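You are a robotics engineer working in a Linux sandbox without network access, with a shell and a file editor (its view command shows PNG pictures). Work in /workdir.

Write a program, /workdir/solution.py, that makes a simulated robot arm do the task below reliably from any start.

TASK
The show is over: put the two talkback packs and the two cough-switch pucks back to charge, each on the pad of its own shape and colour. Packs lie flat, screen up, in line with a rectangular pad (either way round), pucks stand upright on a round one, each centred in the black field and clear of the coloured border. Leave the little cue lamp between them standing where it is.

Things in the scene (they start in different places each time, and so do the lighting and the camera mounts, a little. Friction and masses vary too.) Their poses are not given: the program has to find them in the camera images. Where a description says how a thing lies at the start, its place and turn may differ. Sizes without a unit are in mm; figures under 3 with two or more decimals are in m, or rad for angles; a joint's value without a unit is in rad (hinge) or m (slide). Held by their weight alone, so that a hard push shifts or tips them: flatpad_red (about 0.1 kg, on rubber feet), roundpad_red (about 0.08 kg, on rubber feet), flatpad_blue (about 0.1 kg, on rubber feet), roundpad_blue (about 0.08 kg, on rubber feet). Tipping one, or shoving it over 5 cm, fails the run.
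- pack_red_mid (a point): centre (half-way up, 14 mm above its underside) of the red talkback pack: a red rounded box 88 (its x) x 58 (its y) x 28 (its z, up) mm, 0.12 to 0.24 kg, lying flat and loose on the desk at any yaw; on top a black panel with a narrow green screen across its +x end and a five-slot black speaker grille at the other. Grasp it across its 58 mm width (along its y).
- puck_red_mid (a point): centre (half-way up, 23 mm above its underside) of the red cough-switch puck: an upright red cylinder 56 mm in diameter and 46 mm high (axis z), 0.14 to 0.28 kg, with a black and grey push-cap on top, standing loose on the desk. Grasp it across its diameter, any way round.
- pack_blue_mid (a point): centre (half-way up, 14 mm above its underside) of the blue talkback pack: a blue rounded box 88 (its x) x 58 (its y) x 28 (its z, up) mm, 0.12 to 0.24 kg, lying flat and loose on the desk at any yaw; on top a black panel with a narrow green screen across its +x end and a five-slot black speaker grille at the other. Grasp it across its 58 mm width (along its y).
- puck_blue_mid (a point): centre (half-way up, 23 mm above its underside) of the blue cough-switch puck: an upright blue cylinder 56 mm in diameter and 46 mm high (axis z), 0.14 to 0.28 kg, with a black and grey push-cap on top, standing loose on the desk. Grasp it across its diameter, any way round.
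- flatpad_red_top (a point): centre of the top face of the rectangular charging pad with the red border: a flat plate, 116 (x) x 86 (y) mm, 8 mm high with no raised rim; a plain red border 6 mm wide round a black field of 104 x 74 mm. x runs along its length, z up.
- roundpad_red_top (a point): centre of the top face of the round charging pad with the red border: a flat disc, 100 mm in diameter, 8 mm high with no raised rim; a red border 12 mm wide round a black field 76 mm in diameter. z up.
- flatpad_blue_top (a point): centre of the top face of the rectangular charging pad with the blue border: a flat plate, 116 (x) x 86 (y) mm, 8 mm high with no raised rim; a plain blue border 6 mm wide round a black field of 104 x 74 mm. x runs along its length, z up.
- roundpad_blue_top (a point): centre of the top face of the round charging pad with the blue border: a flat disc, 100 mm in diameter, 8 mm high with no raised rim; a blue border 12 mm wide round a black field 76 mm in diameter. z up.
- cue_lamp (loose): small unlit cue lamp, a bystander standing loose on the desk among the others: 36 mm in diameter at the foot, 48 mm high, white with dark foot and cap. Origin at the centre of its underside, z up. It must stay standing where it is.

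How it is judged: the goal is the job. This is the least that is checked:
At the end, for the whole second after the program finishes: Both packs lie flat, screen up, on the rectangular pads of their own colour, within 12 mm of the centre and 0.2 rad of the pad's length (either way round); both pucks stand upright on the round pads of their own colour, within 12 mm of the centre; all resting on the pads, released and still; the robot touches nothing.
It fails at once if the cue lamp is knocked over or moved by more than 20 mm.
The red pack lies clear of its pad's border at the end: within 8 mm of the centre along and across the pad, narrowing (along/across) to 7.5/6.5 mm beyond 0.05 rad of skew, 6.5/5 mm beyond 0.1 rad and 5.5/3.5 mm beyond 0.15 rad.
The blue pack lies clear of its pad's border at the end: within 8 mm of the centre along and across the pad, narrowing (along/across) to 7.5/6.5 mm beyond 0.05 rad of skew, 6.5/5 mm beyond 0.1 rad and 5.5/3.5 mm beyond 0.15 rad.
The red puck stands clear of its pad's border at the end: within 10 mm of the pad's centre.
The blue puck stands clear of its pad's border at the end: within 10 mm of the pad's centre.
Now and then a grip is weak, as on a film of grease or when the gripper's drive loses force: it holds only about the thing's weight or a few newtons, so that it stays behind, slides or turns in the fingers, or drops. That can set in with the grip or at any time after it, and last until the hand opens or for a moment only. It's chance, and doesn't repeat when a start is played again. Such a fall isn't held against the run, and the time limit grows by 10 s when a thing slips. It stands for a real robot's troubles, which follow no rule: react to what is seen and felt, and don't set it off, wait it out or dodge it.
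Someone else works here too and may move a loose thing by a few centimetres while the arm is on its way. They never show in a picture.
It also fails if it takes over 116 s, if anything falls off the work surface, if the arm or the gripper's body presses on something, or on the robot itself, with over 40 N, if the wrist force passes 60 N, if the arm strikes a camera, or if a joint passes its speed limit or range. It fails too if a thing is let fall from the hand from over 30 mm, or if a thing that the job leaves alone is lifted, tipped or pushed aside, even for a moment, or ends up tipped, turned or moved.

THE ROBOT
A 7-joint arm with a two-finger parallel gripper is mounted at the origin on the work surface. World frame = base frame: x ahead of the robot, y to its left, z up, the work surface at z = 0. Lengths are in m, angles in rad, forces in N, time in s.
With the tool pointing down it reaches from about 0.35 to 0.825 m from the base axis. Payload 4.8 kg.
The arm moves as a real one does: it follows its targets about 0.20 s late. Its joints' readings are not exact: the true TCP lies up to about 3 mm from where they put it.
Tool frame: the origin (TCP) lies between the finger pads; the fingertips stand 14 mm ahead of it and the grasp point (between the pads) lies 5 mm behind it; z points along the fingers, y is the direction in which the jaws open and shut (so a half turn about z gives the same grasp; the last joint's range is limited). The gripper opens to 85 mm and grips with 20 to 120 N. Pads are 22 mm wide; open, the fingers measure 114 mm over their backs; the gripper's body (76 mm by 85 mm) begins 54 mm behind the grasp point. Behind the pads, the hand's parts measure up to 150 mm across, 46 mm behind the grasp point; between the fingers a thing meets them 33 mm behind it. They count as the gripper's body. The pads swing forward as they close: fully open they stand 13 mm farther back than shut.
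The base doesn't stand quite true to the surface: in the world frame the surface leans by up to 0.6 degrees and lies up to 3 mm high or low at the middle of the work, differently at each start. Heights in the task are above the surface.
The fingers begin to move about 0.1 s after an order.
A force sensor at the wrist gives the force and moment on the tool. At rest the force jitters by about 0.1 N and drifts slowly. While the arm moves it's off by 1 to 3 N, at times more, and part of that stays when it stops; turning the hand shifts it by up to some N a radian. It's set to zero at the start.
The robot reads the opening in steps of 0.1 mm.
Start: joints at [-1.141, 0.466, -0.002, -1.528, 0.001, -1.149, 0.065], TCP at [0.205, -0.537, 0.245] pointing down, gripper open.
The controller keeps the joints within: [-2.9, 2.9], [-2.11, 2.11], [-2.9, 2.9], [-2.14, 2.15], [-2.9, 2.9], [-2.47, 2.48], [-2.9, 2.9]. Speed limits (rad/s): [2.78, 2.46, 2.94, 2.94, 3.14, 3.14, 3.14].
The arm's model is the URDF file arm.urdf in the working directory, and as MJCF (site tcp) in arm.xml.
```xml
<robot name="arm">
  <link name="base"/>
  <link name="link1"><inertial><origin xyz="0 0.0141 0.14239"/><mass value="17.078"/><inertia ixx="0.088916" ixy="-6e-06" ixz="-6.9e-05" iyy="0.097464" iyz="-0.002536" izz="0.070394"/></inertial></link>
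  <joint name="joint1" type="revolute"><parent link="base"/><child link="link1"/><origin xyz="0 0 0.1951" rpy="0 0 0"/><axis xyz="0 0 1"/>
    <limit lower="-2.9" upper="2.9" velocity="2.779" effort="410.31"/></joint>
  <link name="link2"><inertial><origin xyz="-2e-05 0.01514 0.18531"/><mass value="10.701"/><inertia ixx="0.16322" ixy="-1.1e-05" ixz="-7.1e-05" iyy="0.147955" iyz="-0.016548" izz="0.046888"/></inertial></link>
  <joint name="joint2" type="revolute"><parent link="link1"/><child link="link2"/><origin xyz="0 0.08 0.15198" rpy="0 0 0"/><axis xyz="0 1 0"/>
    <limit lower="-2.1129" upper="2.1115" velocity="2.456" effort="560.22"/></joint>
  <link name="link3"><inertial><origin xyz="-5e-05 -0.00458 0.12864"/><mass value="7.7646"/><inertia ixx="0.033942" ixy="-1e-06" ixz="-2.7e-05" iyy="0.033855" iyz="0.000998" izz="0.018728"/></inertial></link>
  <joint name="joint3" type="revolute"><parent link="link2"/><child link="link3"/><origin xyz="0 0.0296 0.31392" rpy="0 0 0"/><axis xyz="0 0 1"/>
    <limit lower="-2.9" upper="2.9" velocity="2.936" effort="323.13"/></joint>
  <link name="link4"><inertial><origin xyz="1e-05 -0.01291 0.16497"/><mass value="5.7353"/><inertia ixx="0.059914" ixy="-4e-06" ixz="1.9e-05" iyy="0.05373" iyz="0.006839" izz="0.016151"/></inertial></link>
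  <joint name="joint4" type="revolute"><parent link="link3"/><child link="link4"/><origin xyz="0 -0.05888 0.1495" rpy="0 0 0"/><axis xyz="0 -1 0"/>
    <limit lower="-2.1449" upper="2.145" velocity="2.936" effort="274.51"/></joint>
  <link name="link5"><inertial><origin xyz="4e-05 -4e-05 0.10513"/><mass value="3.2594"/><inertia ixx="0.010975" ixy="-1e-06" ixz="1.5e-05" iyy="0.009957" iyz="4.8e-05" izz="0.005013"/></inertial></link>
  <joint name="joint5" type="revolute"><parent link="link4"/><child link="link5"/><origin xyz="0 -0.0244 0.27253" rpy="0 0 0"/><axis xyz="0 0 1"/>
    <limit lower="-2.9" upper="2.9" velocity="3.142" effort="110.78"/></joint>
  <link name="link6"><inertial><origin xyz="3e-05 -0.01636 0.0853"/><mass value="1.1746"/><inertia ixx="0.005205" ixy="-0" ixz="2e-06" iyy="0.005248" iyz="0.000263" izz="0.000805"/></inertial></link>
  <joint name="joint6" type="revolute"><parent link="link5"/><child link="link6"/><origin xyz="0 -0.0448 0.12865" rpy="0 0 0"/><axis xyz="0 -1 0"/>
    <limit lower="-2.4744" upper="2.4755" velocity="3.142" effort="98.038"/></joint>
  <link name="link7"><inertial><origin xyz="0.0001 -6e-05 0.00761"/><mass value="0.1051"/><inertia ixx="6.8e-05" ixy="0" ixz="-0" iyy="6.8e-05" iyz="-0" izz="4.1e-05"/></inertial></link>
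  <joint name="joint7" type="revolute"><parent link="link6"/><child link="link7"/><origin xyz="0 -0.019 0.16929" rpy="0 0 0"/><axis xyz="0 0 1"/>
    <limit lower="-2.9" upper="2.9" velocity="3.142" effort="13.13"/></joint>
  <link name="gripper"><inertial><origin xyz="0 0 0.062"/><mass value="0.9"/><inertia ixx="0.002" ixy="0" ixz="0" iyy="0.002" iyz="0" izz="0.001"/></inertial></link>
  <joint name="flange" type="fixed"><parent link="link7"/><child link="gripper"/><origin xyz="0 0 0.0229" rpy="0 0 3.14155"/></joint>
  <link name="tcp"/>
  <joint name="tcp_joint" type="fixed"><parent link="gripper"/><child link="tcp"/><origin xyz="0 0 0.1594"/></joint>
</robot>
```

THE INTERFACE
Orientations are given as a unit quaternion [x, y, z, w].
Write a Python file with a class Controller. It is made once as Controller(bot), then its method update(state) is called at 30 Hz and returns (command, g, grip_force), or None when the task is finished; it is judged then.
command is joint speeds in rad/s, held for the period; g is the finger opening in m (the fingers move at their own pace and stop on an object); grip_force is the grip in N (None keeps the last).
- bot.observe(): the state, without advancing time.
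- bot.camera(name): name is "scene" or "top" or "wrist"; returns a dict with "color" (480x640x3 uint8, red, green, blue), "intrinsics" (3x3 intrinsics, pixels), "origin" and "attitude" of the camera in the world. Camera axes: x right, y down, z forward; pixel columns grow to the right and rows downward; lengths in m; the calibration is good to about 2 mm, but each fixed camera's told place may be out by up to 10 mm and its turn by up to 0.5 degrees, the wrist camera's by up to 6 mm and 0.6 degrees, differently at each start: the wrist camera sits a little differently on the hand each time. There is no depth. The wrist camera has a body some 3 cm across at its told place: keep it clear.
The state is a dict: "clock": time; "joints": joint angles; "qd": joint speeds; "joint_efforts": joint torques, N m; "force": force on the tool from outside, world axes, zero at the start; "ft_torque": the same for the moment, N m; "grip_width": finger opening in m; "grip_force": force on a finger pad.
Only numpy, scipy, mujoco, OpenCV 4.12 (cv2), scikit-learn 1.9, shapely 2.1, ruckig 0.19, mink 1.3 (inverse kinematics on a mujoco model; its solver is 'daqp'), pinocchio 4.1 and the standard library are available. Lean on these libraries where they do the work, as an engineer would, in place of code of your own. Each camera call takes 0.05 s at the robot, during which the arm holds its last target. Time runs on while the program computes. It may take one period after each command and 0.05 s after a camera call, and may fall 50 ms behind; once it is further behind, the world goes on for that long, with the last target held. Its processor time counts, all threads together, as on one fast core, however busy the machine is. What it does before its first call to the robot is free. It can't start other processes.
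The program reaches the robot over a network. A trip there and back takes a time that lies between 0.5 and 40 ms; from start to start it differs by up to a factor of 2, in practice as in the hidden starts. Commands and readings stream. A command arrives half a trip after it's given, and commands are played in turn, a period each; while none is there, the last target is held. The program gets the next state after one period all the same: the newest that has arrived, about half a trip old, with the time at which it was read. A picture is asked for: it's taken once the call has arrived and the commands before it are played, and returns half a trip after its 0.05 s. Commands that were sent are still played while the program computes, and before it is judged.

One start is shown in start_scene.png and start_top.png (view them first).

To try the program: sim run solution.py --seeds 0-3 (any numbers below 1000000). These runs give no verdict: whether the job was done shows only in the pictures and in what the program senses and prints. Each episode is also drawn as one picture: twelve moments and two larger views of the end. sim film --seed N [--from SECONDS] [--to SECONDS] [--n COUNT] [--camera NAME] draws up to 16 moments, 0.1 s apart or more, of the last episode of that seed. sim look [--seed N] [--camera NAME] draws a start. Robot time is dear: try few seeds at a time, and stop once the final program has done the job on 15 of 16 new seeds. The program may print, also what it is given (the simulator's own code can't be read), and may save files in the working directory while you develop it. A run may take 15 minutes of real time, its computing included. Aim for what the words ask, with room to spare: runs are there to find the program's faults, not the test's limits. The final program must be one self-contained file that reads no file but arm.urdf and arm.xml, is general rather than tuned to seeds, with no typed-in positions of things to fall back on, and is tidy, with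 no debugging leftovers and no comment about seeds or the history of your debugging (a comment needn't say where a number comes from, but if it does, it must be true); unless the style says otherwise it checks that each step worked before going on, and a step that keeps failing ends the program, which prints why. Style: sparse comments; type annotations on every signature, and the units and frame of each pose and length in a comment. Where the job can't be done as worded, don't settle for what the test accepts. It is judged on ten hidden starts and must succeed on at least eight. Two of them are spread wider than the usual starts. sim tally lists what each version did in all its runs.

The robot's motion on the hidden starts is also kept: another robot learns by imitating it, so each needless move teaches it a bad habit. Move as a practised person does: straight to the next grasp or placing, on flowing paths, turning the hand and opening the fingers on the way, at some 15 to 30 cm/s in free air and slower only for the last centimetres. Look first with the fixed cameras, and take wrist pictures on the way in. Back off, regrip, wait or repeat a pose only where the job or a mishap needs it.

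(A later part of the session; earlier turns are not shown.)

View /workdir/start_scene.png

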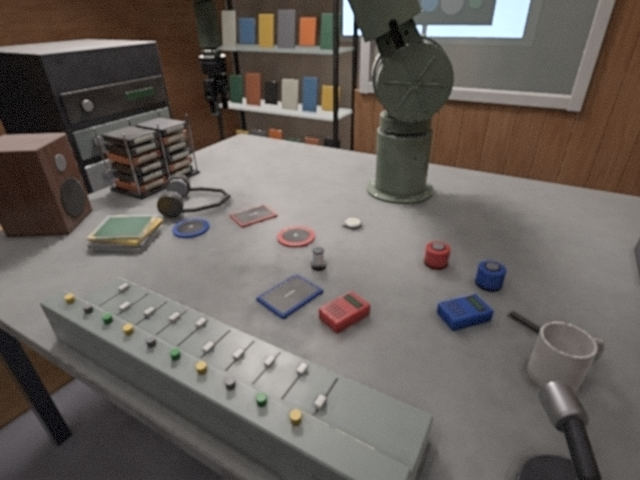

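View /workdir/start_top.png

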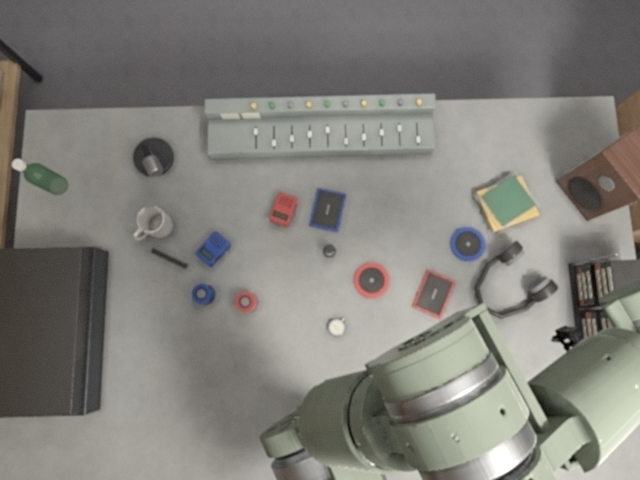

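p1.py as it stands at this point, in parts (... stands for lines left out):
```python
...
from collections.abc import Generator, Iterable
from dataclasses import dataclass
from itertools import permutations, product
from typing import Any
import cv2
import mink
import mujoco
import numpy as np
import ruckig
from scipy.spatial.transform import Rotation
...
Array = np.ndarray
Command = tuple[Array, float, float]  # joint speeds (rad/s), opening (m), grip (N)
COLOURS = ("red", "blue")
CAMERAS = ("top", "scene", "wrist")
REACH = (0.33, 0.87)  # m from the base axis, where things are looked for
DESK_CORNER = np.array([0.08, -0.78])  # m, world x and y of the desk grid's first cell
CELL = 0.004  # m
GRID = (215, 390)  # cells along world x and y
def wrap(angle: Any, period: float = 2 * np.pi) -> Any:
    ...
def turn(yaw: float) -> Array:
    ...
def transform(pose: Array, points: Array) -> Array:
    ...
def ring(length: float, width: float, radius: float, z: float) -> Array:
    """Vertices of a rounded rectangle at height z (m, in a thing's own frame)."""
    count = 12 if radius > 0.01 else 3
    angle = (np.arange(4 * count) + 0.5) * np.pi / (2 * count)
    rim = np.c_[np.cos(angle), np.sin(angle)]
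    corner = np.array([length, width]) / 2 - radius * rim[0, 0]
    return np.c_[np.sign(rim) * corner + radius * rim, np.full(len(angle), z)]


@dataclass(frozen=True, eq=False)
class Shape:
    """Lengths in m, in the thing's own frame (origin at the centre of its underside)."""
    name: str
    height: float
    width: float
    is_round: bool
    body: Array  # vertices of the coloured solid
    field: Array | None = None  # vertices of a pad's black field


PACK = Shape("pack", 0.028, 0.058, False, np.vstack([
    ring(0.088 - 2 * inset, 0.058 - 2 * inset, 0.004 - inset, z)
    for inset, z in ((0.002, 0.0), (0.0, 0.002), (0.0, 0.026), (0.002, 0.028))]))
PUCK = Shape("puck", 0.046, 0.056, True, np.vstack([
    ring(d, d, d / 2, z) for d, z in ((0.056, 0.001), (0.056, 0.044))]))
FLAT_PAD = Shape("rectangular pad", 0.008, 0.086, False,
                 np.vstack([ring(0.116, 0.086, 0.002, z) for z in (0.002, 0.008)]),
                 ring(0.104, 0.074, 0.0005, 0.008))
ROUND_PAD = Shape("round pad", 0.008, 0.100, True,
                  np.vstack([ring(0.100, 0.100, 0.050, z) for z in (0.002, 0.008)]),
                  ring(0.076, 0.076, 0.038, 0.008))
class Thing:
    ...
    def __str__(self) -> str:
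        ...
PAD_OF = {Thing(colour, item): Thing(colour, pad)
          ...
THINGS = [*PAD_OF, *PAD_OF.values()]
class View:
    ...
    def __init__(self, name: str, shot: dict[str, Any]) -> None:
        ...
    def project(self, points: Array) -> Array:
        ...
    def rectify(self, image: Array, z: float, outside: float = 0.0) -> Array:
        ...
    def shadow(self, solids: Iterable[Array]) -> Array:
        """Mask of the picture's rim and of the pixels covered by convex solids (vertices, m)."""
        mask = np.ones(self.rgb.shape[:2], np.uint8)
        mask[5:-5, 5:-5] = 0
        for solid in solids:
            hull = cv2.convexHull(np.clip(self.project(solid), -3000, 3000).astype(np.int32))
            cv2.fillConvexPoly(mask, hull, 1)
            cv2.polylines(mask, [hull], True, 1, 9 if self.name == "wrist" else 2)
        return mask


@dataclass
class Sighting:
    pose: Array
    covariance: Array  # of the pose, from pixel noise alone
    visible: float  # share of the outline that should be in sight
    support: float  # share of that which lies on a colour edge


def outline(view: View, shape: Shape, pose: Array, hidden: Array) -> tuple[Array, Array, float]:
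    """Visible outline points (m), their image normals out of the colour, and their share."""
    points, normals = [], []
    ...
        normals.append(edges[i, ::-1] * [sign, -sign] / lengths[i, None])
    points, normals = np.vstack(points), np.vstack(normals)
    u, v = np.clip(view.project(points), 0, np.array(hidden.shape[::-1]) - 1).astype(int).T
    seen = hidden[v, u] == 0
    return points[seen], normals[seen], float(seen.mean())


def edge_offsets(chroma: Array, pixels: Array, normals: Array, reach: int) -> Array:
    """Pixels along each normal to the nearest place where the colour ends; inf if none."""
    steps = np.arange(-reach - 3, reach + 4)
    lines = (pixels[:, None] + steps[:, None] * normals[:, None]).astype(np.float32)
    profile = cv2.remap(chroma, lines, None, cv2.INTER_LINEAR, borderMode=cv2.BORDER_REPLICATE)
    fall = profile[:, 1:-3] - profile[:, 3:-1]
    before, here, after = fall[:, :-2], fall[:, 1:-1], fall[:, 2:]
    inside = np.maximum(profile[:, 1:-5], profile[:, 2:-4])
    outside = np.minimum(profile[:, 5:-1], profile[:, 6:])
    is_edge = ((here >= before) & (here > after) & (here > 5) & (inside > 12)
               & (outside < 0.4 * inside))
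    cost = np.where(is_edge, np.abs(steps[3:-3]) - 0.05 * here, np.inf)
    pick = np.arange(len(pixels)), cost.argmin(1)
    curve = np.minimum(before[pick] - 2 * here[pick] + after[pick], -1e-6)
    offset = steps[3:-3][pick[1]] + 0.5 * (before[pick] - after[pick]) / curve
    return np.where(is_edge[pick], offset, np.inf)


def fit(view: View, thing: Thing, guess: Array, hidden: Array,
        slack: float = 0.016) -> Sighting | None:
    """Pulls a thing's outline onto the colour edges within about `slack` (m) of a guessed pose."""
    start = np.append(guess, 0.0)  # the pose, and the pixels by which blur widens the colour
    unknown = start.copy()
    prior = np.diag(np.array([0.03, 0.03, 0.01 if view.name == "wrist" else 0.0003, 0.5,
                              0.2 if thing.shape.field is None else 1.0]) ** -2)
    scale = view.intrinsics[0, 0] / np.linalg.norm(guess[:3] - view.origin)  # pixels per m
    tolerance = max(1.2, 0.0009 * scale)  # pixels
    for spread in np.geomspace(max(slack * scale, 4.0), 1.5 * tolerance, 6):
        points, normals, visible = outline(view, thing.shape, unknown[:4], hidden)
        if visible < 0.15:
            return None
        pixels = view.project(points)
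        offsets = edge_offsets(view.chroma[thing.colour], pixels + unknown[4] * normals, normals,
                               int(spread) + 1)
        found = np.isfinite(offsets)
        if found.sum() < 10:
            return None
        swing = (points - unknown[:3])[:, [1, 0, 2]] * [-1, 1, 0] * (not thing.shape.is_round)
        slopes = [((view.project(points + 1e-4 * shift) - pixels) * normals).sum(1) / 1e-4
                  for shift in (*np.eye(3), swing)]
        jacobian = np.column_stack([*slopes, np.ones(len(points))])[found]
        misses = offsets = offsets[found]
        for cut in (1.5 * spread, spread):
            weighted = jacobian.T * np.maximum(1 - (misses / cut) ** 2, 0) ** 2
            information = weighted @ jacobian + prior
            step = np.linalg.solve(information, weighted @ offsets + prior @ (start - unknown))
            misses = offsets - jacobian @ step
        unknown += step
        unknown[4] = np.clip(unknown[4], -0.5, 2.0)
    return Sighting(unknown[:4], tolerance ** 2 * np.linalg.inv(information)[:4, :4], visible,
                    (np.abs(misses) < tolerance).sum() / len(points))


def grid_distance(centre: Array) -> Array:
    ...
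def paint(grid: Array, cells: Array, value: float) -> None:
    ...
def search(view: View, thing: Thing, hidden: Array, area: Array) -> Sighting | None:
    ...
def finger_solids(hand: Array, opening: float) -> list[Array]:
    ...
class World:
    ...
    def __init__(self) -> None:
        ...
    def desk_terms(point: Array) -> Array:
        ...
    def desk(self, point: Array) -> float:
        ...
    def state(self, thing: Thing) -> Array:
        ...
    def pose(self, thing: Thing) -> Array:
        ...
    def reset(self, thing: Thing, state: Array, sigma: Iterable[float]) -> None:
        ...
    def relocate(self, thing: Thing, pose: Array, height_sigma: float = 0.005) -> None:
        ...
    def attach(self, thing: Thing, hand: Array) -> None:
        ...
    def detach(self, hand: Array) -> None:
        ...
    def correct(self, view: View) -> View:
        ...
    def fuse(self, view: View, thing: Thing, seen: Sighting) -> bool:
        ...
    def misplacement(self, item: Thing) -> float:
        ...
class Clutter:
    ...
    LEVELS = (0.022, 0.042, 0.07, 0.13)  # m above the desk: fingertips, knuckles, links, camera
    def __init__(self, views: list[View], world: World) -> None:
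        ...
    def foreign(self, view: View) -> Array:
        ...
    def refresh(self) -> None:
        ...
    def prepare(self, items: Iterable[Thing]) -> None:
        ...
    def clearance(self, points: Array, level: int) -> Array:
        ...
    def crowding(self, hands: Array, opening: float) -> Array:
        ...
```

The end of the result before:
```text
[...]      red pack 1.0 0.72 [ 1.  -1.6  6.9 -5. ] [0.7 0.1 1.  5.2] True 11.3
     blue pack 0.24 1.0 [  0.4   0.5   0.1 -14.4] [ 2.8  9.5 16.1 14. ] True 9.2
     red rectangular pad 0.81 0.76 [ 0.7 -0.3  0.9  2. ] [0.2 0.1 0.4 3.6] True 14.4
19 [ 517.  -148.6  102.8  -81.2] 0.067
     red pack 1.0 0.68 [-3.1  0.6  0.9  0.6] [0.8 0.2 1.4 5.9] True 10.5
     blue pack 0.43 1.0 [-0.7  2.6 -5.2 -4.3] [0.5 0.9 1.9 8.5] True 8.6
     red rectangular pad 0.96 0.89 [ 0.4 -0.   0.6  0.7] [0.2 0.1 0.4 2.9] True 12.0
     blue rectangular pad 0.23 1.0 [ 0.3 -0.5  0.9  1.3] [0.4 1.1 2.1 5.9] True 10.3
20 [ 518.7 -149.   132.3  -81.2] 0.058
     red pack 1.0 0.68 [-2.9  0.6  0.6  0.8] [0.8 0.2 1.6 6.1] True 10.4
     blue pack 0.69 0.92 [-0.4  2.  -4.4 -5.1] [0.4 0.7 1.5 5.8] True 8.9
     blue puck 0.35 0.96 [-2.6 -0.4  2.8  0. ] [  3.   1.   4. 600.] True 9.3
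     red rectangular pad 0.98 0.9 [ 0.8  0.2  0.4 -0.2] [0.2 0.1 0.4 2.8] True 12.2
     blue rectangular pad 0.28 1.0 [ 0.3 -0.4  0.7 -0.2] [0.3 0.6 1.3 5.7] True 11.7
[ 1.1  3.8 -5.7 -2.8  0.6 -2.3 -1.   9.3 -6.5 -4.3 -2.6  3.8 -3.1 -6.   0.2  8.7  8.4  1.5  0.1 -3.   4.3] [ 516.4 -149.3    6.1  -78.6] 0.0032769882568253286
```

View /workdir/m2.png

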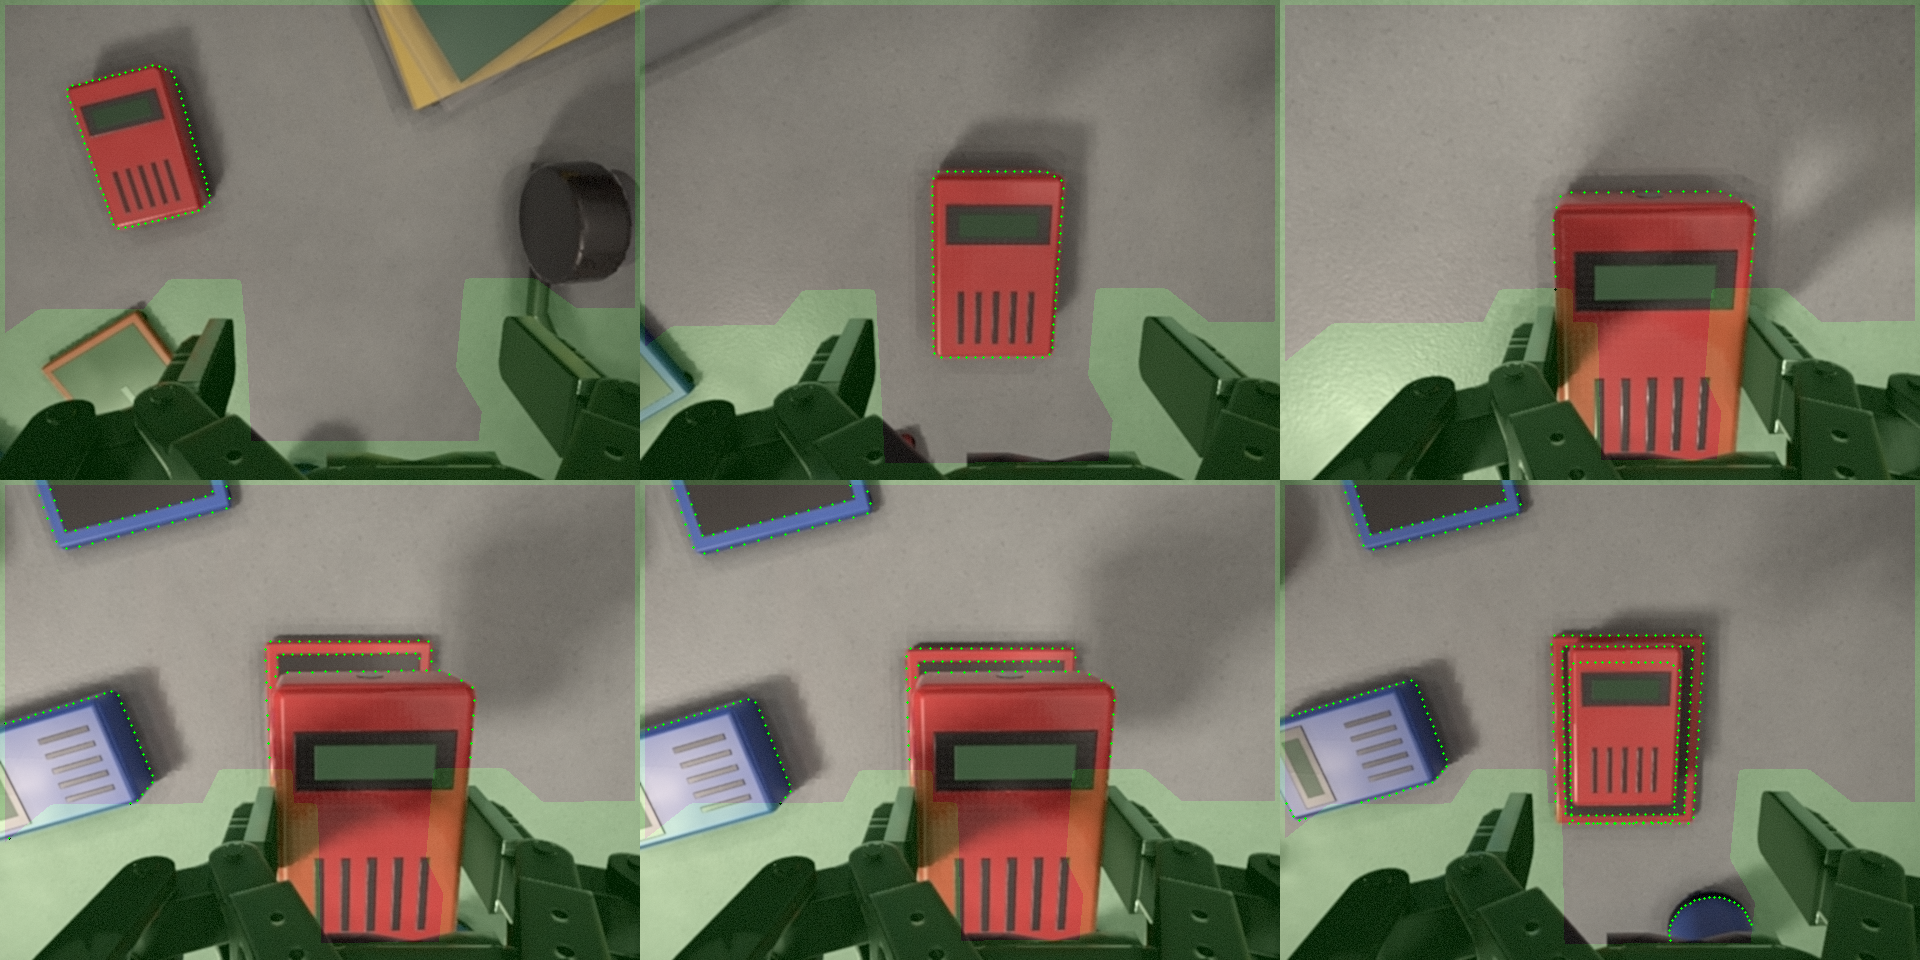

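```bash
cd /workdir; python - <<'E'
s=open('p1.py').read()
s=s.replace('''0.004 - inset, z)
    for inset, z in ((0.002, 0.0), (0.0, 0.002), (0.0, 0.026), (0.002, 0.028))]))''','''0.004 - inset, z)
    for inset, z in ((0.002, 0.0005), (0.0, 0.0035), (0.0, 0.0245), (0.002, 0.0275))]))''')
s=s.replace('''def edge_offsets(chroma: Array, pixels: Array, normals: Array, reach: int) -> Array:''','''def edge_offsets(chroma: Array, hidden: Array, pixels: Array, normals: Array, reach: int) -> Array:''')
s=s.replace('''               & (outside < 0.4 * inside))''','''               & (outside < 0.4 * inside)
               & (cv2.remap(hidden, lines, None, cv2.INTER_NEAREST)[:, 3:-3] == 0))''')
s=s.replace('''view.chroma[thing.colour], pixels + unknown[4] * normals, normals,
                               int(spread) + 1)''','''view.chroma[thing.colour], hidden, pixels + unknown[4] * normals,
                               normals, int(spread) + 1)''')
a=s.index('        swing = (points'); b=s.index('        misses = offsets = ')
s=s[:a]+'''        depth = (points - view.origin) @ view.axes[:, 2:]
        lean = ((view.intrinsics[:2, 2] - pixels) * normals).sum(1, keepdims=True)
        slopes = np.hstack([view.intrinsics[0, 0] * normals, lean]) @ view.axes.T / depth
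        arm = (points - unknown[:3]) * (not thing.shape.is_round)
        swing = arm[:, 0] * slopes[:, 1] - arm[:, 1] * slopes[:, 0]
        jacobian = np.column_stack([slopes, swing, np.ones(len(points))])[found]
'''+s[b:]
s=s.replace("1.5 * tolerance, 6)","1.5 * tolerance, 5)")
s=s.replace('''        return mask


@dataclass
class Sighting''','''        return mask

    def border(self, pad: Shape, pose: Array) -> Array:
        """Mask of a pad's coloured border, where a thing of the same colour shows no edge."""
        outer, inner = (cv2.convexHull(np.clip(self.project(transform(pose, vertices)), -3000, 3000)
                                       .round().astype(np.int32))
                        for vertices in (pad.body, pad.field))
        mask = np.zeros(self.rgb.shape[:2], np.uint8)
        cv2.fillPoly(mask, [outer, inner], 1)
        return cv2.polylines(mask, [outer], True, 1, 8 if self.name == "wrist" else 2)


@dataclass
class Sighting''')
open('p1.py','w').write(s)
E
cat > p2.py <<'E'


# ---------------------------------------------------------------- motion

DT = 1 / 30  # s
TRAVEL_SPEED = 0.27  # m/s
LIFT_SPEED = 0.18  # m/s
APPROACH_SPEED = 0.10  # m/s
TOUCH_SPEED = 0.007  # m/s
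INNER_RADIUS = 0.44  # m from the base axis; nearer than this the elbow folds to its limit
WRIST_RANGE = 2.45  # rad of tool yaw either side of the direction from the base


class Axes:
    """Jerk-limited coordinates (m or rad) that arrive together and can be re-aimed at any time."""

    def __init__(self, position: list[float], speed: list[float], acceleration: list[float],
                 jerk: list[float]) -> None:
        self.planner = ruckig.Ruckig(len(position), DT)
        self.now = ruckig.InputParameter(len(position))
        self.next = ruckig.OutputParameter(len(position))
        self.now.current_position = self.now.target_position = position
        self.now.max_velocity, self.now.max_acceleration, self.now.max_jerk = speed, acceleration, jerk
        self.arrived = True

    def aim(self, target: list[float], speed: list[float] | None = None) -> None:
        self.now.control_interface = ruckig.ControlInterface.Position
        self.now.target_position = target
        self.now.max_velocity = speed or self.now.max_velocity

    def brake(self) -> None:
        self.now.control_interface = ruckig.ControlInterface.Velocity
        self.arrived = False

    def step(self) -> list[float]:
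        self.arrived = self.planner.update(self.now, self.next) == ruckig.Result.Finished
        self.next.pass_to_input(self.now)
        return self.now.current_position


@dataclass
class Route:
    """A level path, straight or bowed to one side. Points are world x + iy, in m."""
    start: complex
    chord: complex
    bow: float  # m to the left, half-way along

    def frame(self, along: Any) -> tuple[complex, Any]:
        length = max(abs(self.chord), 1e-6)
        share = np.clip(along / length, -0.5, 1.5)
        return np.exp(1j * np.angle(self.chord)), 4 * self.bow * share * (1 - share)

    def point(self, along: Any, across: float = 0.0) -> Any:
        heading, bulge = self.frame(along)
        return self.start + heading * (along + 1j * (across + bulge))

    def coordinates(self, pose: Array) -> list[float]:
        """A world pose as distance along the chord (m), offset from the path (m) and yaw."""
        local = (complex(*pose[:2]) - self.start) / self.frame(0.0)[0]
        return [local.real, local.imag - self.frame(local.real)[1], pose[3]]


class Arm:
    """Turns a level motion and a vertical one, which overlap freely, into joint speeds."""

    def __init__(self) -> None:
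        model = mujoco.MjModel.from_xml_path("arm.xml")
        self.commanded, self.measured = mink.Configuration(model), mink.Configuration(model)
        self.tool_task = mink.FrameTask("tcp", "site", 1.0, 1.0)
        self.posture_task = mink.PostureTask(model, [0, 0, 0.02, 0, 0, 0, 0], gain=0.05)
        self.posture_task.set_target(np.zeros(7))
        self.limits = [mink.ConfigurationLimit(model, gain=0.2, min_distance_from_limits=0.04),
                       mink.VelocityLimit(model, {f"joint{i + 1}": 1.0 for i in range(7)})]

    def start(self, joints: Array) -> None:
        self.commanded.update(joints)
        self.pose = self.level_pose(*self.tool(joints))  # commanded pose of the TCP
        self.height = Axes([self.pose[2]], [LIFT_SPEED], [0.5], [2.5])
        self.set_route(Route(complex(*self.pose[:2]), 0j, 0.0))

    def tool(self, joints: Array) -> tuple[Array, Array]:
        """Position (m) and axes of the TCP in the world."""
        self.measured.update(joints)
        site = self.measured.data.site("tcp")
        return site.xpos.copy(), site.xmat.reshape(3, 3).copy()

    @staticmethod
    def level_pose(position: Array, axes: Array) -> Array:
        return np.r_[position, np.arctan2(axes[1, 0], axes[0, 0])]

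    def set_route(self, route: Route) -> None:
        self.route = route
        self.level = Axes([0.0, 0.0, self.pose[3]], [TRAVEL_SPEED, 0.12, 1.1],
                          [0.55, 0.4, 2.5], [2.2, 2.2, 12.0])

    def step(self) -> Array:
        """Advances one period; returns joint speeds (rad/s)."""
        along, across, yaw = self.level.step()
        point = self.route.point(along, across)
        self.pose = np.array([point.real, point.imag, self.height.step()[0], yaw])
        self.tool_task.set_target(mink.SE3.from_rotation_and_translation(
            mink.SO3.from_matrix(turn(yaw) * [1, -1, -1]), self.pose[:3]))
        before = self.commanded.q
        for _ in range(2):
            speeds = mink.solve_ik(self.commanded, [self.tool_task, self.posture_task], DT, "daqp",
                                   damping=1e-5, limits=self.limits)
            self.commanded.integrate_inplace(speeds, DT)
        return (self.commanded.q - before) / DT


# ---------------------------------------------------------------- the job

GRIP = 28.0  # N
SHUT = 0.040  # m, ordered opening while gripping
OPENINGS = (0.078, 0.069)  # m: in the clear, and in a tight spot
GRASP_HEIGHT = {PACK: 0.0165, PUCK: 0.023}  # m, TCP above the item's underside
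CLEAR_HEIGHT = 0.060  # m above the desk: over the lamp and over a puck on its pad
CARRY_HEIGHT = 0.082  # m above the desk, underside of a carried item
EMPTY_HEIGHT = 0.125  # m above the desk, TCP of the empty hand
SEATED = {PACK: 0.0055, PUCK: 0.007}  # m, largest misplacement accepted
ATTEMPTS = 5

Steps = Generator[Command, None, Any]


class Setback(Exception):
    """A step did not work, and the item has to be looked for and taken again."""


class Failure(Exception):
    """The job cannot go on."""


@dataclass
class Plan:
    item: Thing
    pick_yaw: float  # rad, world yaw of the tool
    place_yaw: float
    shift: float  # m along the hand's x, from the item's centre to the TCP
    pick_opening: float  # m
    place_opening: float  # m


class Controller:
    def __init__(self, bot: Any) -> None:
        self.bot = bot
        self.arm = Arm()
        self.world = World()
        distance = grid_distance(np.zeros(2))
        self.workspace = (distance > REACH[0]) & (distance < REACH[1])
        self.opening = 0.085  # m, as ordered
        self.state: dict[str, Any] = {}
        self.forces: list[float] = []  # N, world z, over the latest periods
        self.todo = set(PAD_OF)
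        self.unchecked: Thing | None = None  # set down, and not yet seen on its pad
        self.steps = self.run()

    def update(self, state: dict[str, Any]) -> Command | None:
        self.state = state
        self.forces = [*self.forces[-11:], state["force"][2]]
        try:
            return next(self.steps, None)
        except Failure as failure:
            print(f"Giving up: {failure}")
            return None

    def tick(self) -> Command:
        return self.arm.step(), self.opening, GRIP

    def hand(self) -> Array:
        """Measured pose of the TCP."""
        return Arm.level_pose(*self.arm.tool(self.state["joints"]))

    def push(self) -> float:
        """Upward force (N) on the tool that has set in over the last moments."""
        return self.forces[-1] - float(np.median(self.forces[:7]))

    def holds(self, item: Thing) -> bool:
        return abs(self.state["grip_width"] - item.shape.width) < 0.005

    # Seeing

    def picture(self, name: str) -> View:
        view = View(name, self.bot.camera(name))
        if name == "wrist":
            axes = view.told_axes @ self.mount_axes.T
            self.world.hand = Arm.level_pose(view.told_origin - axes @ self.mount_origin, axes)
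        else:
            self.world.hand = self.hand()
        return self.world.correct(view)

    def hidden(self, view: View, thing: Thing) -> Array:
        """Mask of the pixels where a thing's edges cannot be seen or trusted."""
        world = self.world
        solids = finger_solids(world.hand, self.state["grip_width"])
        ranges = {t: np.linalg.norm(world.pose(t)[:3] - view.origin) for t in (*PAD_OF, thing)}
        solids += [transform(world.pose(item), item.shape.body) for item in PAD_OF
                   if item != thing and (thing not in PAD_OF or ranges[item] < ranges[thing])]
        mask = view.shadow(solids)
        for pad in PAD_OF.values():
            if thing in PAD_OF and pad.colour == thing.colour:
                mask |= view.border(pad.shape, world.pose(pad))
        return mask

    def survey(self) -> None:
        """Finds everything with the fixed cameras, while the arm is still at rest."""
        world = self.world
        views = [self.picture("top"), self.picture("scene")]
        rim = views[0].shadow([])
        for first, second, needed in ((*views, 0.8), (*views[::-1], 0.65), (*views, 0.5),
                                      (*views[::-1], 0.5)):
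            for thing in (t for t in THINGS if t not in world.known):
                area = self.workspace.copy()
                for other in world.known:
                    area &= grid_distance(world.pose(other)) > 0.05
                seen = search(world.correct(first), thing, rim, area)
                if seen and seen.support > needed:
                    world.relocate(thing, seen.pose, 0.0003)
                    world.fuse(first, thing, seen)
                    again = fit(world.correct(second), thing, world.pose(thing), rim, 0.025)
                    if again and again.support > 0.7:
                        world.fuse(second, thing, again)
        missing = [str(thing) for thing in THINGS if thing not in world.known]
        if missing:
            raise Failure(f"neither fixed camera shows the {' or the '.join(missing)}")
        self.clutter = Clutter(views, world)

    def track(self, view: View, thing: Thing, may_have_moved: bool = True) -> bool:
        """Updates a thing from a wrist picture; False if the picture does not show it."""
        world = self.world
        pixels = view.project(transform(world.pose(thing), thing.shape.body))
        if np.all((pixels > 0) & (pixels < view.rgb.shape[1::-1]), axis=1).mean() < 0.3:
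            return False
        hidden = self.hidden(view, thing)
        seen = fit(view, thing, world.pose(thing), hidden, 0.012)
        if seen and seen.support > 0.7 and world.fuse(view, thing, seen):
            return True
        if not may_have_moved:
            return False
        if thing == world.held:
            seen = fit(view, thing, world.pose(thing), hidden, 0.02)
            if not seen or seen.support < 0.6:
                return False
            world.reset(thing, world.state(thing), (0.02, 0.001, 0.02, 0.03))
            return world.fuse(view, thing, seen)
        if not (seen and seen.visible > 0.5 and seen.support > 0.8):
            seen = search(view, thing, hidden, grid_distance(world.pose(thing)) < 0.12)
        if not seen or seen.support < 0.65:
            return False
        world.relocate(thing, seen.pose)
        return world.fuse(view, thing, seen)

    def track_fixed(self, item: Thing) -> bool:
        """Looks all over the desk for a lost item."""
        for name in ("scene", "top"):
            view = self.picture(name)
            seen = search(view, item, self.hidden(view, item), self.workspace)
            if seen and seen.support > 0.7:
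                self.world.relocate(item, seen.pose)
                return self.world.fuse(view, item, seen)
        return False

    def check_seated(self) -> None:
        """Looks down at the item just set down, as the hand leaves it."""
        item, self.unchecked = self.unchecked, None
        view = self.picture("wrist")
        self.track(view, PAD_OF[item], may_have_moved=False)
        if not self.track(view, item) or self.world.misplacement(item) > SEATED[item.shape]:
            print(f"The {item} is not seen centred on its pad")
            self.todo.add(item)

    # Planning

    def next_item(self) -> Thing:
        """First item of the shortest round in which no pad is still covered by another item."""
        place = {thing: self.world.pose(thing)[:2] for thing in THINGS}

        def cost(order: tuple[Thing, ...]) -> float:
            starts = [self.arm.pose[:2], *(place[PAD_OF[item]] for item in order)]
            covered = sum(np.linalg.norm(place[later] - starts[i + 1]) < 0.085
                          for i in range(len(order)) for later in order[i + 1:])
            return covered + sum(np.linalg.norm(place[t] - s) for t, s in zip(order, starts))

        return min(permutations(item for item in PAD_OF if item in self.todo), key=cost)[0]

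    def stances(self, thing: Thing, shift: float) -> tuple[Array, Array, Array]:
        """Tool yaws (rad) that suit a thing, with the opening (m) and the cost of each."""
        pose = self.world.pose(thing)
        bearing = np.arctan2(pose[1], pose[0])
        twists = (np.linspace(-WRIST_RANGE, WRIST_RANGE, 49) if thing.shape.is_round
                  else wrap(pose[3] - bearing + np.array([0, np.pi])))
        twists = twists[np.abs(twists) <= WRIST_RANGE]
        yaws = bearing + twists
        hands = np.c_[pose[:3] + shift * np.c_[np.cos(yaws), np.sin(yaws), 0 * yaws], yaws]
        costs = np.array([self.clutter.crowding(hands, opening) + 0.15 * i
                          for i, opening in enumerate(OPENINGS)])
        return yaws, np.take(OPENINGS, costs.argmin(0)), costs.min(0) + 0.02 * twists ** 2

    def plan(self, item: Thing) -> Plan:
        """Chooses the grasp and placing with most room for the hand and least turning."""
        self.clutter.prepare(other for other in PAD_OF if other != item)
        options = []
        for shift in (0.0,) if item.shape.is_round else (0.0, -0.01, 0.01, -0.02, 0.02):
            picks, pick_openings, pick_costs = self.stances(item, shift)
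            places, place_openings, place_costs = self.stances(PAD_OF[item], shift)
            turning = np.abs(picks - self.arm.pose[3])[:, None] + np.abs(places - picks[:, None])
            costs = pick_costs[:, None] + place_costs + 0.1 * turning + 40 * abs(shift)
            i, j = np.unravel_index(costs.argmin(), costs.shape)
            options.append((costs[i, j], Plan(item, picks[i], places[j], shift,
                                              pick_openings[i], place_openings[j])))
        return min(options, key=lambda option: option[0])[1]

    def route(self, goal: Array) -> tuple[Route, float]:
        """The straightest path within reach and clear of clutter, and the extra height (m) for it."""
        start, end = complex(*self.arm.pose[:2]), complex(*goal[:2])
        length = abs(end - start)
        inner = min(INNER_RADIUS, abs(start), abs(end))
        options = []
        for bow in length * np.linspace(-0.3, 0.3, 25):
            route = Route(start, end - start, bow)
            path = route.point(np.linspace(0, length, 40))
            points = np.c_[path.real, path.imag]
            cost = abs(bow) + 10 * (max(inner - np.abs(path).min(), 0)
                                    + max(np.abs(path).max() - max(abs(start), abs(end)), 0))
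            if self.world.held:
                cost += 1.5 * max(0.05 - self.clutter.clearance(points, 1).min(), 0)
            tall = self.world.held and self.clutter.clearance(points, 2).min() < 0.06
            options.append((cost, route, 0.025 if tall else 0.0))
        return min(options, key=lambda option: option[0])[1:]

    def aligned_yaw(self, thing: Thing, yaw: float) -> float:
        """The tool yaw (rad) nearest to a planned one that is in line with a thing."""
        return yaw if thing.shape.is_round else yaw + wrap(self.world.pose(thing)[3] - yaw, np.pi)

    def goal(self, plan: Plan) -> Array:
        """Pose of the TCP for the grasp or, once the item is held, for its rest on the pad."""
        world, item, pad = self.world, plan.item, PAD_OF[plan.item]
        if world.held:
            yaw = self.aligned_yaw(pad, plan.place_yaw)
            base, offset = world.pose(pad), [0, 0, pad.shape.height] - world.state(item)[:3]
        else:
            yaw = self.aligned_yaw(item, plan.pick_yaw)
            base, offset = world.pose(item), [plan.shift, 0, GRASP_HEIGHT[item.shape]]
        return np.r_[base[:3] + turn(yaw) @ offset, yaw]

    # Acting

    def halt(self) -> Steps:
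        self.arm.level.brake()
        self.arm.height.brake()
        while not (self.arm.level.arrived and self.arm.height.arrived):
            yield self.tick()

    def rise(self) -> Steps:
        """Lifts the empty hand to where the wrist camera shows what lies below."""
        z = max(self.world.desk(self.arm.pose) + EMPTY_HEIGHT, self.arm.pose[2])
        self.arm.height.aim([z], [LIFT_SPEED])
        while self.hand()[2] < z - 0.005:
            yield self.tick()

    def release(self, opening: float) -> Steps:
        """Opens the fingers to `opening` (m)."""
        self.opening = opening
        for _ in range(45):
            yield self.tick()
            if self.state["grip_width"] > PACK.width + 0.003:
                return
        raise Failure("the fingers do not open")

    def look_ahead(self, plan: Plan) -> bool:
        """Takes a wrist picture on the way in; True if it shows the item."""
        view = self.picture("wrist")
        held = self.world.held
        if held:
            self.track(view, PAD_OF[held], may_have_moved=False)
        seen = self.track(view, plan.item)
        if not held:
            for pad in PAD_OF.values():
                self.track(view, pad, may_have_moved=False)
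        return seen

    def swing(self, plan: Plan) -> Steps:
        """One arc up, across and down to the goal, re-aimed by wrist pictures on the way in."""
        arm, world, item = self.arm, self.world, plan.item
        carrying = world.held is not None
        goal = self.goal(plan)
        route, extra = self.route(goal)
        arm.set_route(route)
        # World heights of the TCP (m): free to move sideways, cruising, and just clear of things.
        hang = GRASP_HEIGHT[item.shape] if carrying else 0.008
        cruise = world.desk(goal) + extra + (CARRY_HEIGHT + hang if carrying else EMPTY_HEIGHT)
        clear = world.desk(goal) + extra + CLEAR_HEIGHT + hang
        depart = clear - 0.035
        slope = max(arm.pose[2] - cruise, 0) / max(abs(route.chord), 0.1)
        cruise_speed = np.clip(slope * TRAVEL_SPEED, 0.04, 0.13) if slope > 0.05 else LIFT_SPEED
        looks, confirmed, next_look = 0, False, 0.0
        deadline = self.state["clock"] + 12.0
        while self.state["clock"] < deadline:
            hand = self.hand()
            if carrying and not self.holds(item):
                raise Setback(f"the {item} slipped out of the fingers")
            if self.unchecked and hand[2] > world.desk(hand) + 0.075:
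                self.check_seated()
            away = np.hypot(*(goal - hand)[:2])
            due = (away < 0.07 and hand[2] > clear if looks == 0
                   else away < 0.02 and hand[2] < clear + 0.022)
            if due and not (confirmed and looks >= 2) and self.state["clock"] > next_look:
                confirmed = self.look_ahead(plan) or carrying
                looks, next_look, goal = looks + 1, self.state["clock"] + 0.3, self.goal(plan)
                if looks >= 3 and not confirmed:
                    raise Setback(f"the {item} is not where it was")
                if abs(complex(*goal[:2]) - route.start - route.chord) > 0.015 and not carrying:
                    vars(plan).update(vars(self.plan(item)))
                    goal = self.goal(plan)
                    if np.hypot(*(goal - hand)[:2]) > 0.02 and looks == 2:
                        looks = 1

            if arm.pose[2] > depart or looks:
                arm.level.aim(route.coordinates(goal))
            if not carrying and hand[2] > clear:
                self.opening = plan.pick_opening
            error = np.hypot(*(goal - arm.pose)[:2]) + 0.06 * abs(goal[3] - arm.pose[3])
            lined_up = confirmed and error < 0.004 + max(arm.pose[2] - clear + 0.005, 0)
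            if lined_up:
                arm.height.aim([goal[2] + (0.001 if carrying else 0.0)], [APPROACH_SPEED])
            elif error < 0.07 and (looks or arm.pose[2] > cruise - 0.01):
                arm.height.aim([clear], [LIFT_SPEED])
            elif error >= 0.07 or arm.pose[2] < clear:
                arm.height.aim([cruise], [cruise_speed])
            yield self.tick()

            if looks and self.push() > 8.0:
                if carrying and hand[2] < goal[2] + 0.02:
                    return
                raise Setback(f"the hand met something on its way down with or to the {item}")
            if lined_up and arm.pose[2] < goal[2] + 0.0025:
                return
        raise Setback(f"the hand did not arrive for the {item}")

    def pick(self, plan: Plan) -> Steps:
        item = plan.item
        yield from self.swing(plan)
        for _ in range(5):
            yield self.tick()
        for _ in range(40):
            self.opening = max(self.opening - 0.09 * DT, SHUT)
            yield self.tick()
            if self.opening == SHUT and (self.state["grip_force"] > 0.5 * GRIP or self.holds(item)):
                break
        if not self.holds(item):
            raise Setback(f"the fingers closed to {self.state['grip_width']:.3f} m on the {item}")
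        self.world.attach(item, self.hand())

    def place(self, plan: Plan) -> Steps:
        yield from self.swing(plan)
        floor = self.goal(plan)[2] - 0.007
        self.arm.height.aim([floor], [TOUCH_SPEED])
        while self.push() < 1.5 and self.arm.pose[2] > floor + 1e-4:
            yield self.tick()
        # The arm lags its target, so the target goes back to where the touch was felt.
        self.arm.height.aim([self.hand()[2]], [APPROACH_SPEED])
        self.world.detach(self.hand())
        yield from self.release(plan.place_opening)
        self.todo.remove(plan.item)
        self.unchecked = plan.item

    def recover(self, plan: Plan) -> Steps:
        """Stops, frees the hand and finds the item again."""
        item = plan.item
        if self.world.held:
            self.world.detach(self.hand())
        yield from self.halt()
        yield from self.release(plan.pick_opening)
        yield from self.rise()
        if not (self.track(self.picture("wrist"), item) or self.track_fixed(item)):
            raise Failure(f"the {item} is nowhere to be seen the right way up")

    def run(self) -> Steps:
        self.arm.start(self.state["joints"])
        position, axes = self.arm.tool(self.state["joints"])
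        wrist = self.bot.camera("wrist")
        # The wrist camera's told place (m) and axes in the tool frame.
        self.mount_origin = (wrist["origin"] - position) @ axes
        self.mount_axes = axes.T @ Rotation.from_quat(wrist["attitude"]).as_matrix()
        self.survey()
        attempts = dict.fromkeys(PAD_OF, 0)
        while self.todo:
            item = self.next_item()
            attempts[item] += 1
            if attempts[item] > ATTEMPTS:
                yield from self.rise()
                raise Failure(f"the {item} is not on its pad after {ATTEMPTS} attempts")
            self.clutter.refresh()
            plan = self.plan(item)
            try:
                yield from self.pick(plan)
                yield from self.place(plan)
            except Setback as setback:
                print(f"Setback: {setback}")
                yield from self.recover(plan)
            if not self.todo:
                yield from self.rise()
                self.check_seated()
        print("All four are on their pads")
E
cat > dev.py <<'E'

import pickle as _p, time as _t
np.set_printoptions(suppress=True,precision=1,linewidth=200)
_C=Controller
class _Bot:
    def __init__(s,b,c): s.b=b; s.c=c
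    def camera(s,n):
        a=s.b.camera(n); s.c.pics.append((n,a,s.c.state,s.c.world.mean.copy(),str(s.c.world.held))); return a
class Controller(_C):
    def __init__(s,bot):
        s.pics=[]; s.log=[]; s.txt=[]; super().__init__(_Bot(bot,s))
        f=s.world.fuse
        def fuse(v,t,z):
            e=(z.pose-s.world.pose(t)); e[3]=wrap(e[3],np.pi); ok=f(v,t,z)
            s.txt.append(f"  {s.state['clock']:.2f} #{len(s.pics)-1} {v.name} {t}{'*' if s.world.held==t else ''} v{z.visible:.2f} s{z.support:.2f} {e*1e3} {'' if ok else 'GATED'}"); return ok
        s.world.fuse=fuse
        d=s.world.detach
        def detach(h):
            it=s.world.held; s.say('let go',it,'err',(h-s.goal(s.pl))[:3]*1e3,'push %.1f'%s.push(),'inhand',s.world.state(it)*1e3); d(h)
        s.world.detach=detach
        r=s.world.relocate
        def rel(t,p,*a):
            if t in s.world.known and np.hypot(*(p-s.world.pose(t))[:2])<.3: s.say('MOVED',t,(p-s.world.pose(t))*1e3,'#',len(s.pics)-1)
            r(t,p,*a)
        s.world.relocate=rel
    def say(s,*a):
        m='%.2f '%s.state['clock']+' '.join(map(str,a)); print(m); s.txt.append(m)
    def plan(s,item):
        p=super().plan(item); s.txt.append(f'plan {item} {p.pick_yaw:.2f} {p.place_yaw:.2f} {p.shift} {p.pick_opening} {p.place_opening}'); return p
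    def goal(s,p):
        s.pl=p; return super().goal(p)
    def track(s,v,t,may_have_moved=True):
        ok=super().track(v,t,may_have_moved)
        if not ok and (may_have_moved or t==PAD_OF.get(s.world.held)): s.say('unseen',t,'held' if s.world.held else '','#',len(s.pics)-1)
        return ok
    def check_seated(s):
        it=s.unchecked; super().check_seated(); s.say('   seated',it,'%.1f'%(1e3*s.world.misplacement(it)))
    def dump(s):
        fn='data/r%d.pkl'%(abs(s.pics[1][1]['origin'][0])*1e7%100000); print(fn); _p.dump((np.array(s.log),s.pics,s.txt),open(fn,'wb'))
    def update(s,st):
        c=super().update(st)
        s.log.append(np.r_[st['clock'],s.arm.pose,s.hand(),st['force'],s.opening,st['grip_width'],st['grip_force'],s.arm.commanded.q,st['joints']])
        if c is None or (np.linalg.norm(st['force'])>52 and not hasattr(s,'dd')): s.dd=1; s.dump()
        return c
E
cat p1.py p2.py > solution.py; cat solution.py dev.py > devsol.py; time sim run devsol.py --seeds 0-1
```

```text
seed 0: stopped at 7.98 s: the force at the wrist passed 60 N (7.98 s, 0.07 s of it while the program computed)
  peaks (forces smoothed over 0.04 s; joint_speed as a share of its limit): {'wrist_N': 63.91, 'joint_speed': 0.26}
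  printed:
    7.92 let go red pack err [ 1.3 -0.1  0.1] push 29.3 inhand [  0.8  -0.1 -16.5  -0.9]
    data/r1940.pkl
seed 1: stopped at 35.88 s: the force at the wrist passed 60 N (35.88 s, 0.05 s of it while the program computed)
  peaks (forces smoothed over 0.04 s; joint_speed as a share of its limit): {'wrist_N': 88.58, 'joint_speed': 0.4}
  printed:
    7.76 let go blue puck err [ 1.8  0.7 -0. ] push 8.8 inhand [ -1.3   0.1 -22.6  -0. ]
    data/r85462.pkl
    8.59    seated blue puck 3.4
    15.16 let go red pack err [1.7 1.8 1.3] push 3.7 inhand [ 21.1   0.1 -16.    1.1]
    15.99    seated red pack 2.0
    21.69 unseen blue rectangular pad held # 15
    23.86 let go blue pack err [ 2.2 -0.7  0.7] push 5.2 inhand [  0.8   0.1 -17.7   3.9]
    24.69 unseen blue pack  # 17
    The blue pack is not seen centred on its pad
    24.69    seated blue pack 1.7
    31.03 let go red puck err [ 1.6 -0.5  0.6] push 14.4 inhand [ -0.5  -0.  -23.5  -0. ]
    31.87    seated red puck 1.8
    32.52 unseen blue pack  # 23
    33.20 unseen blue pack  # 24
    33.52 MOVED blue pack [ -23.9  -25.9  -15.8 1574.5] # 25
seed 0 drawn, picture: /workdir/pics/film_16_0.png
seed 1 drawn, picture: /workdir/pics/film_16_1.png
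2 run

real	1m47.279s
user	0m0.072s
sys	0m0.040s
```

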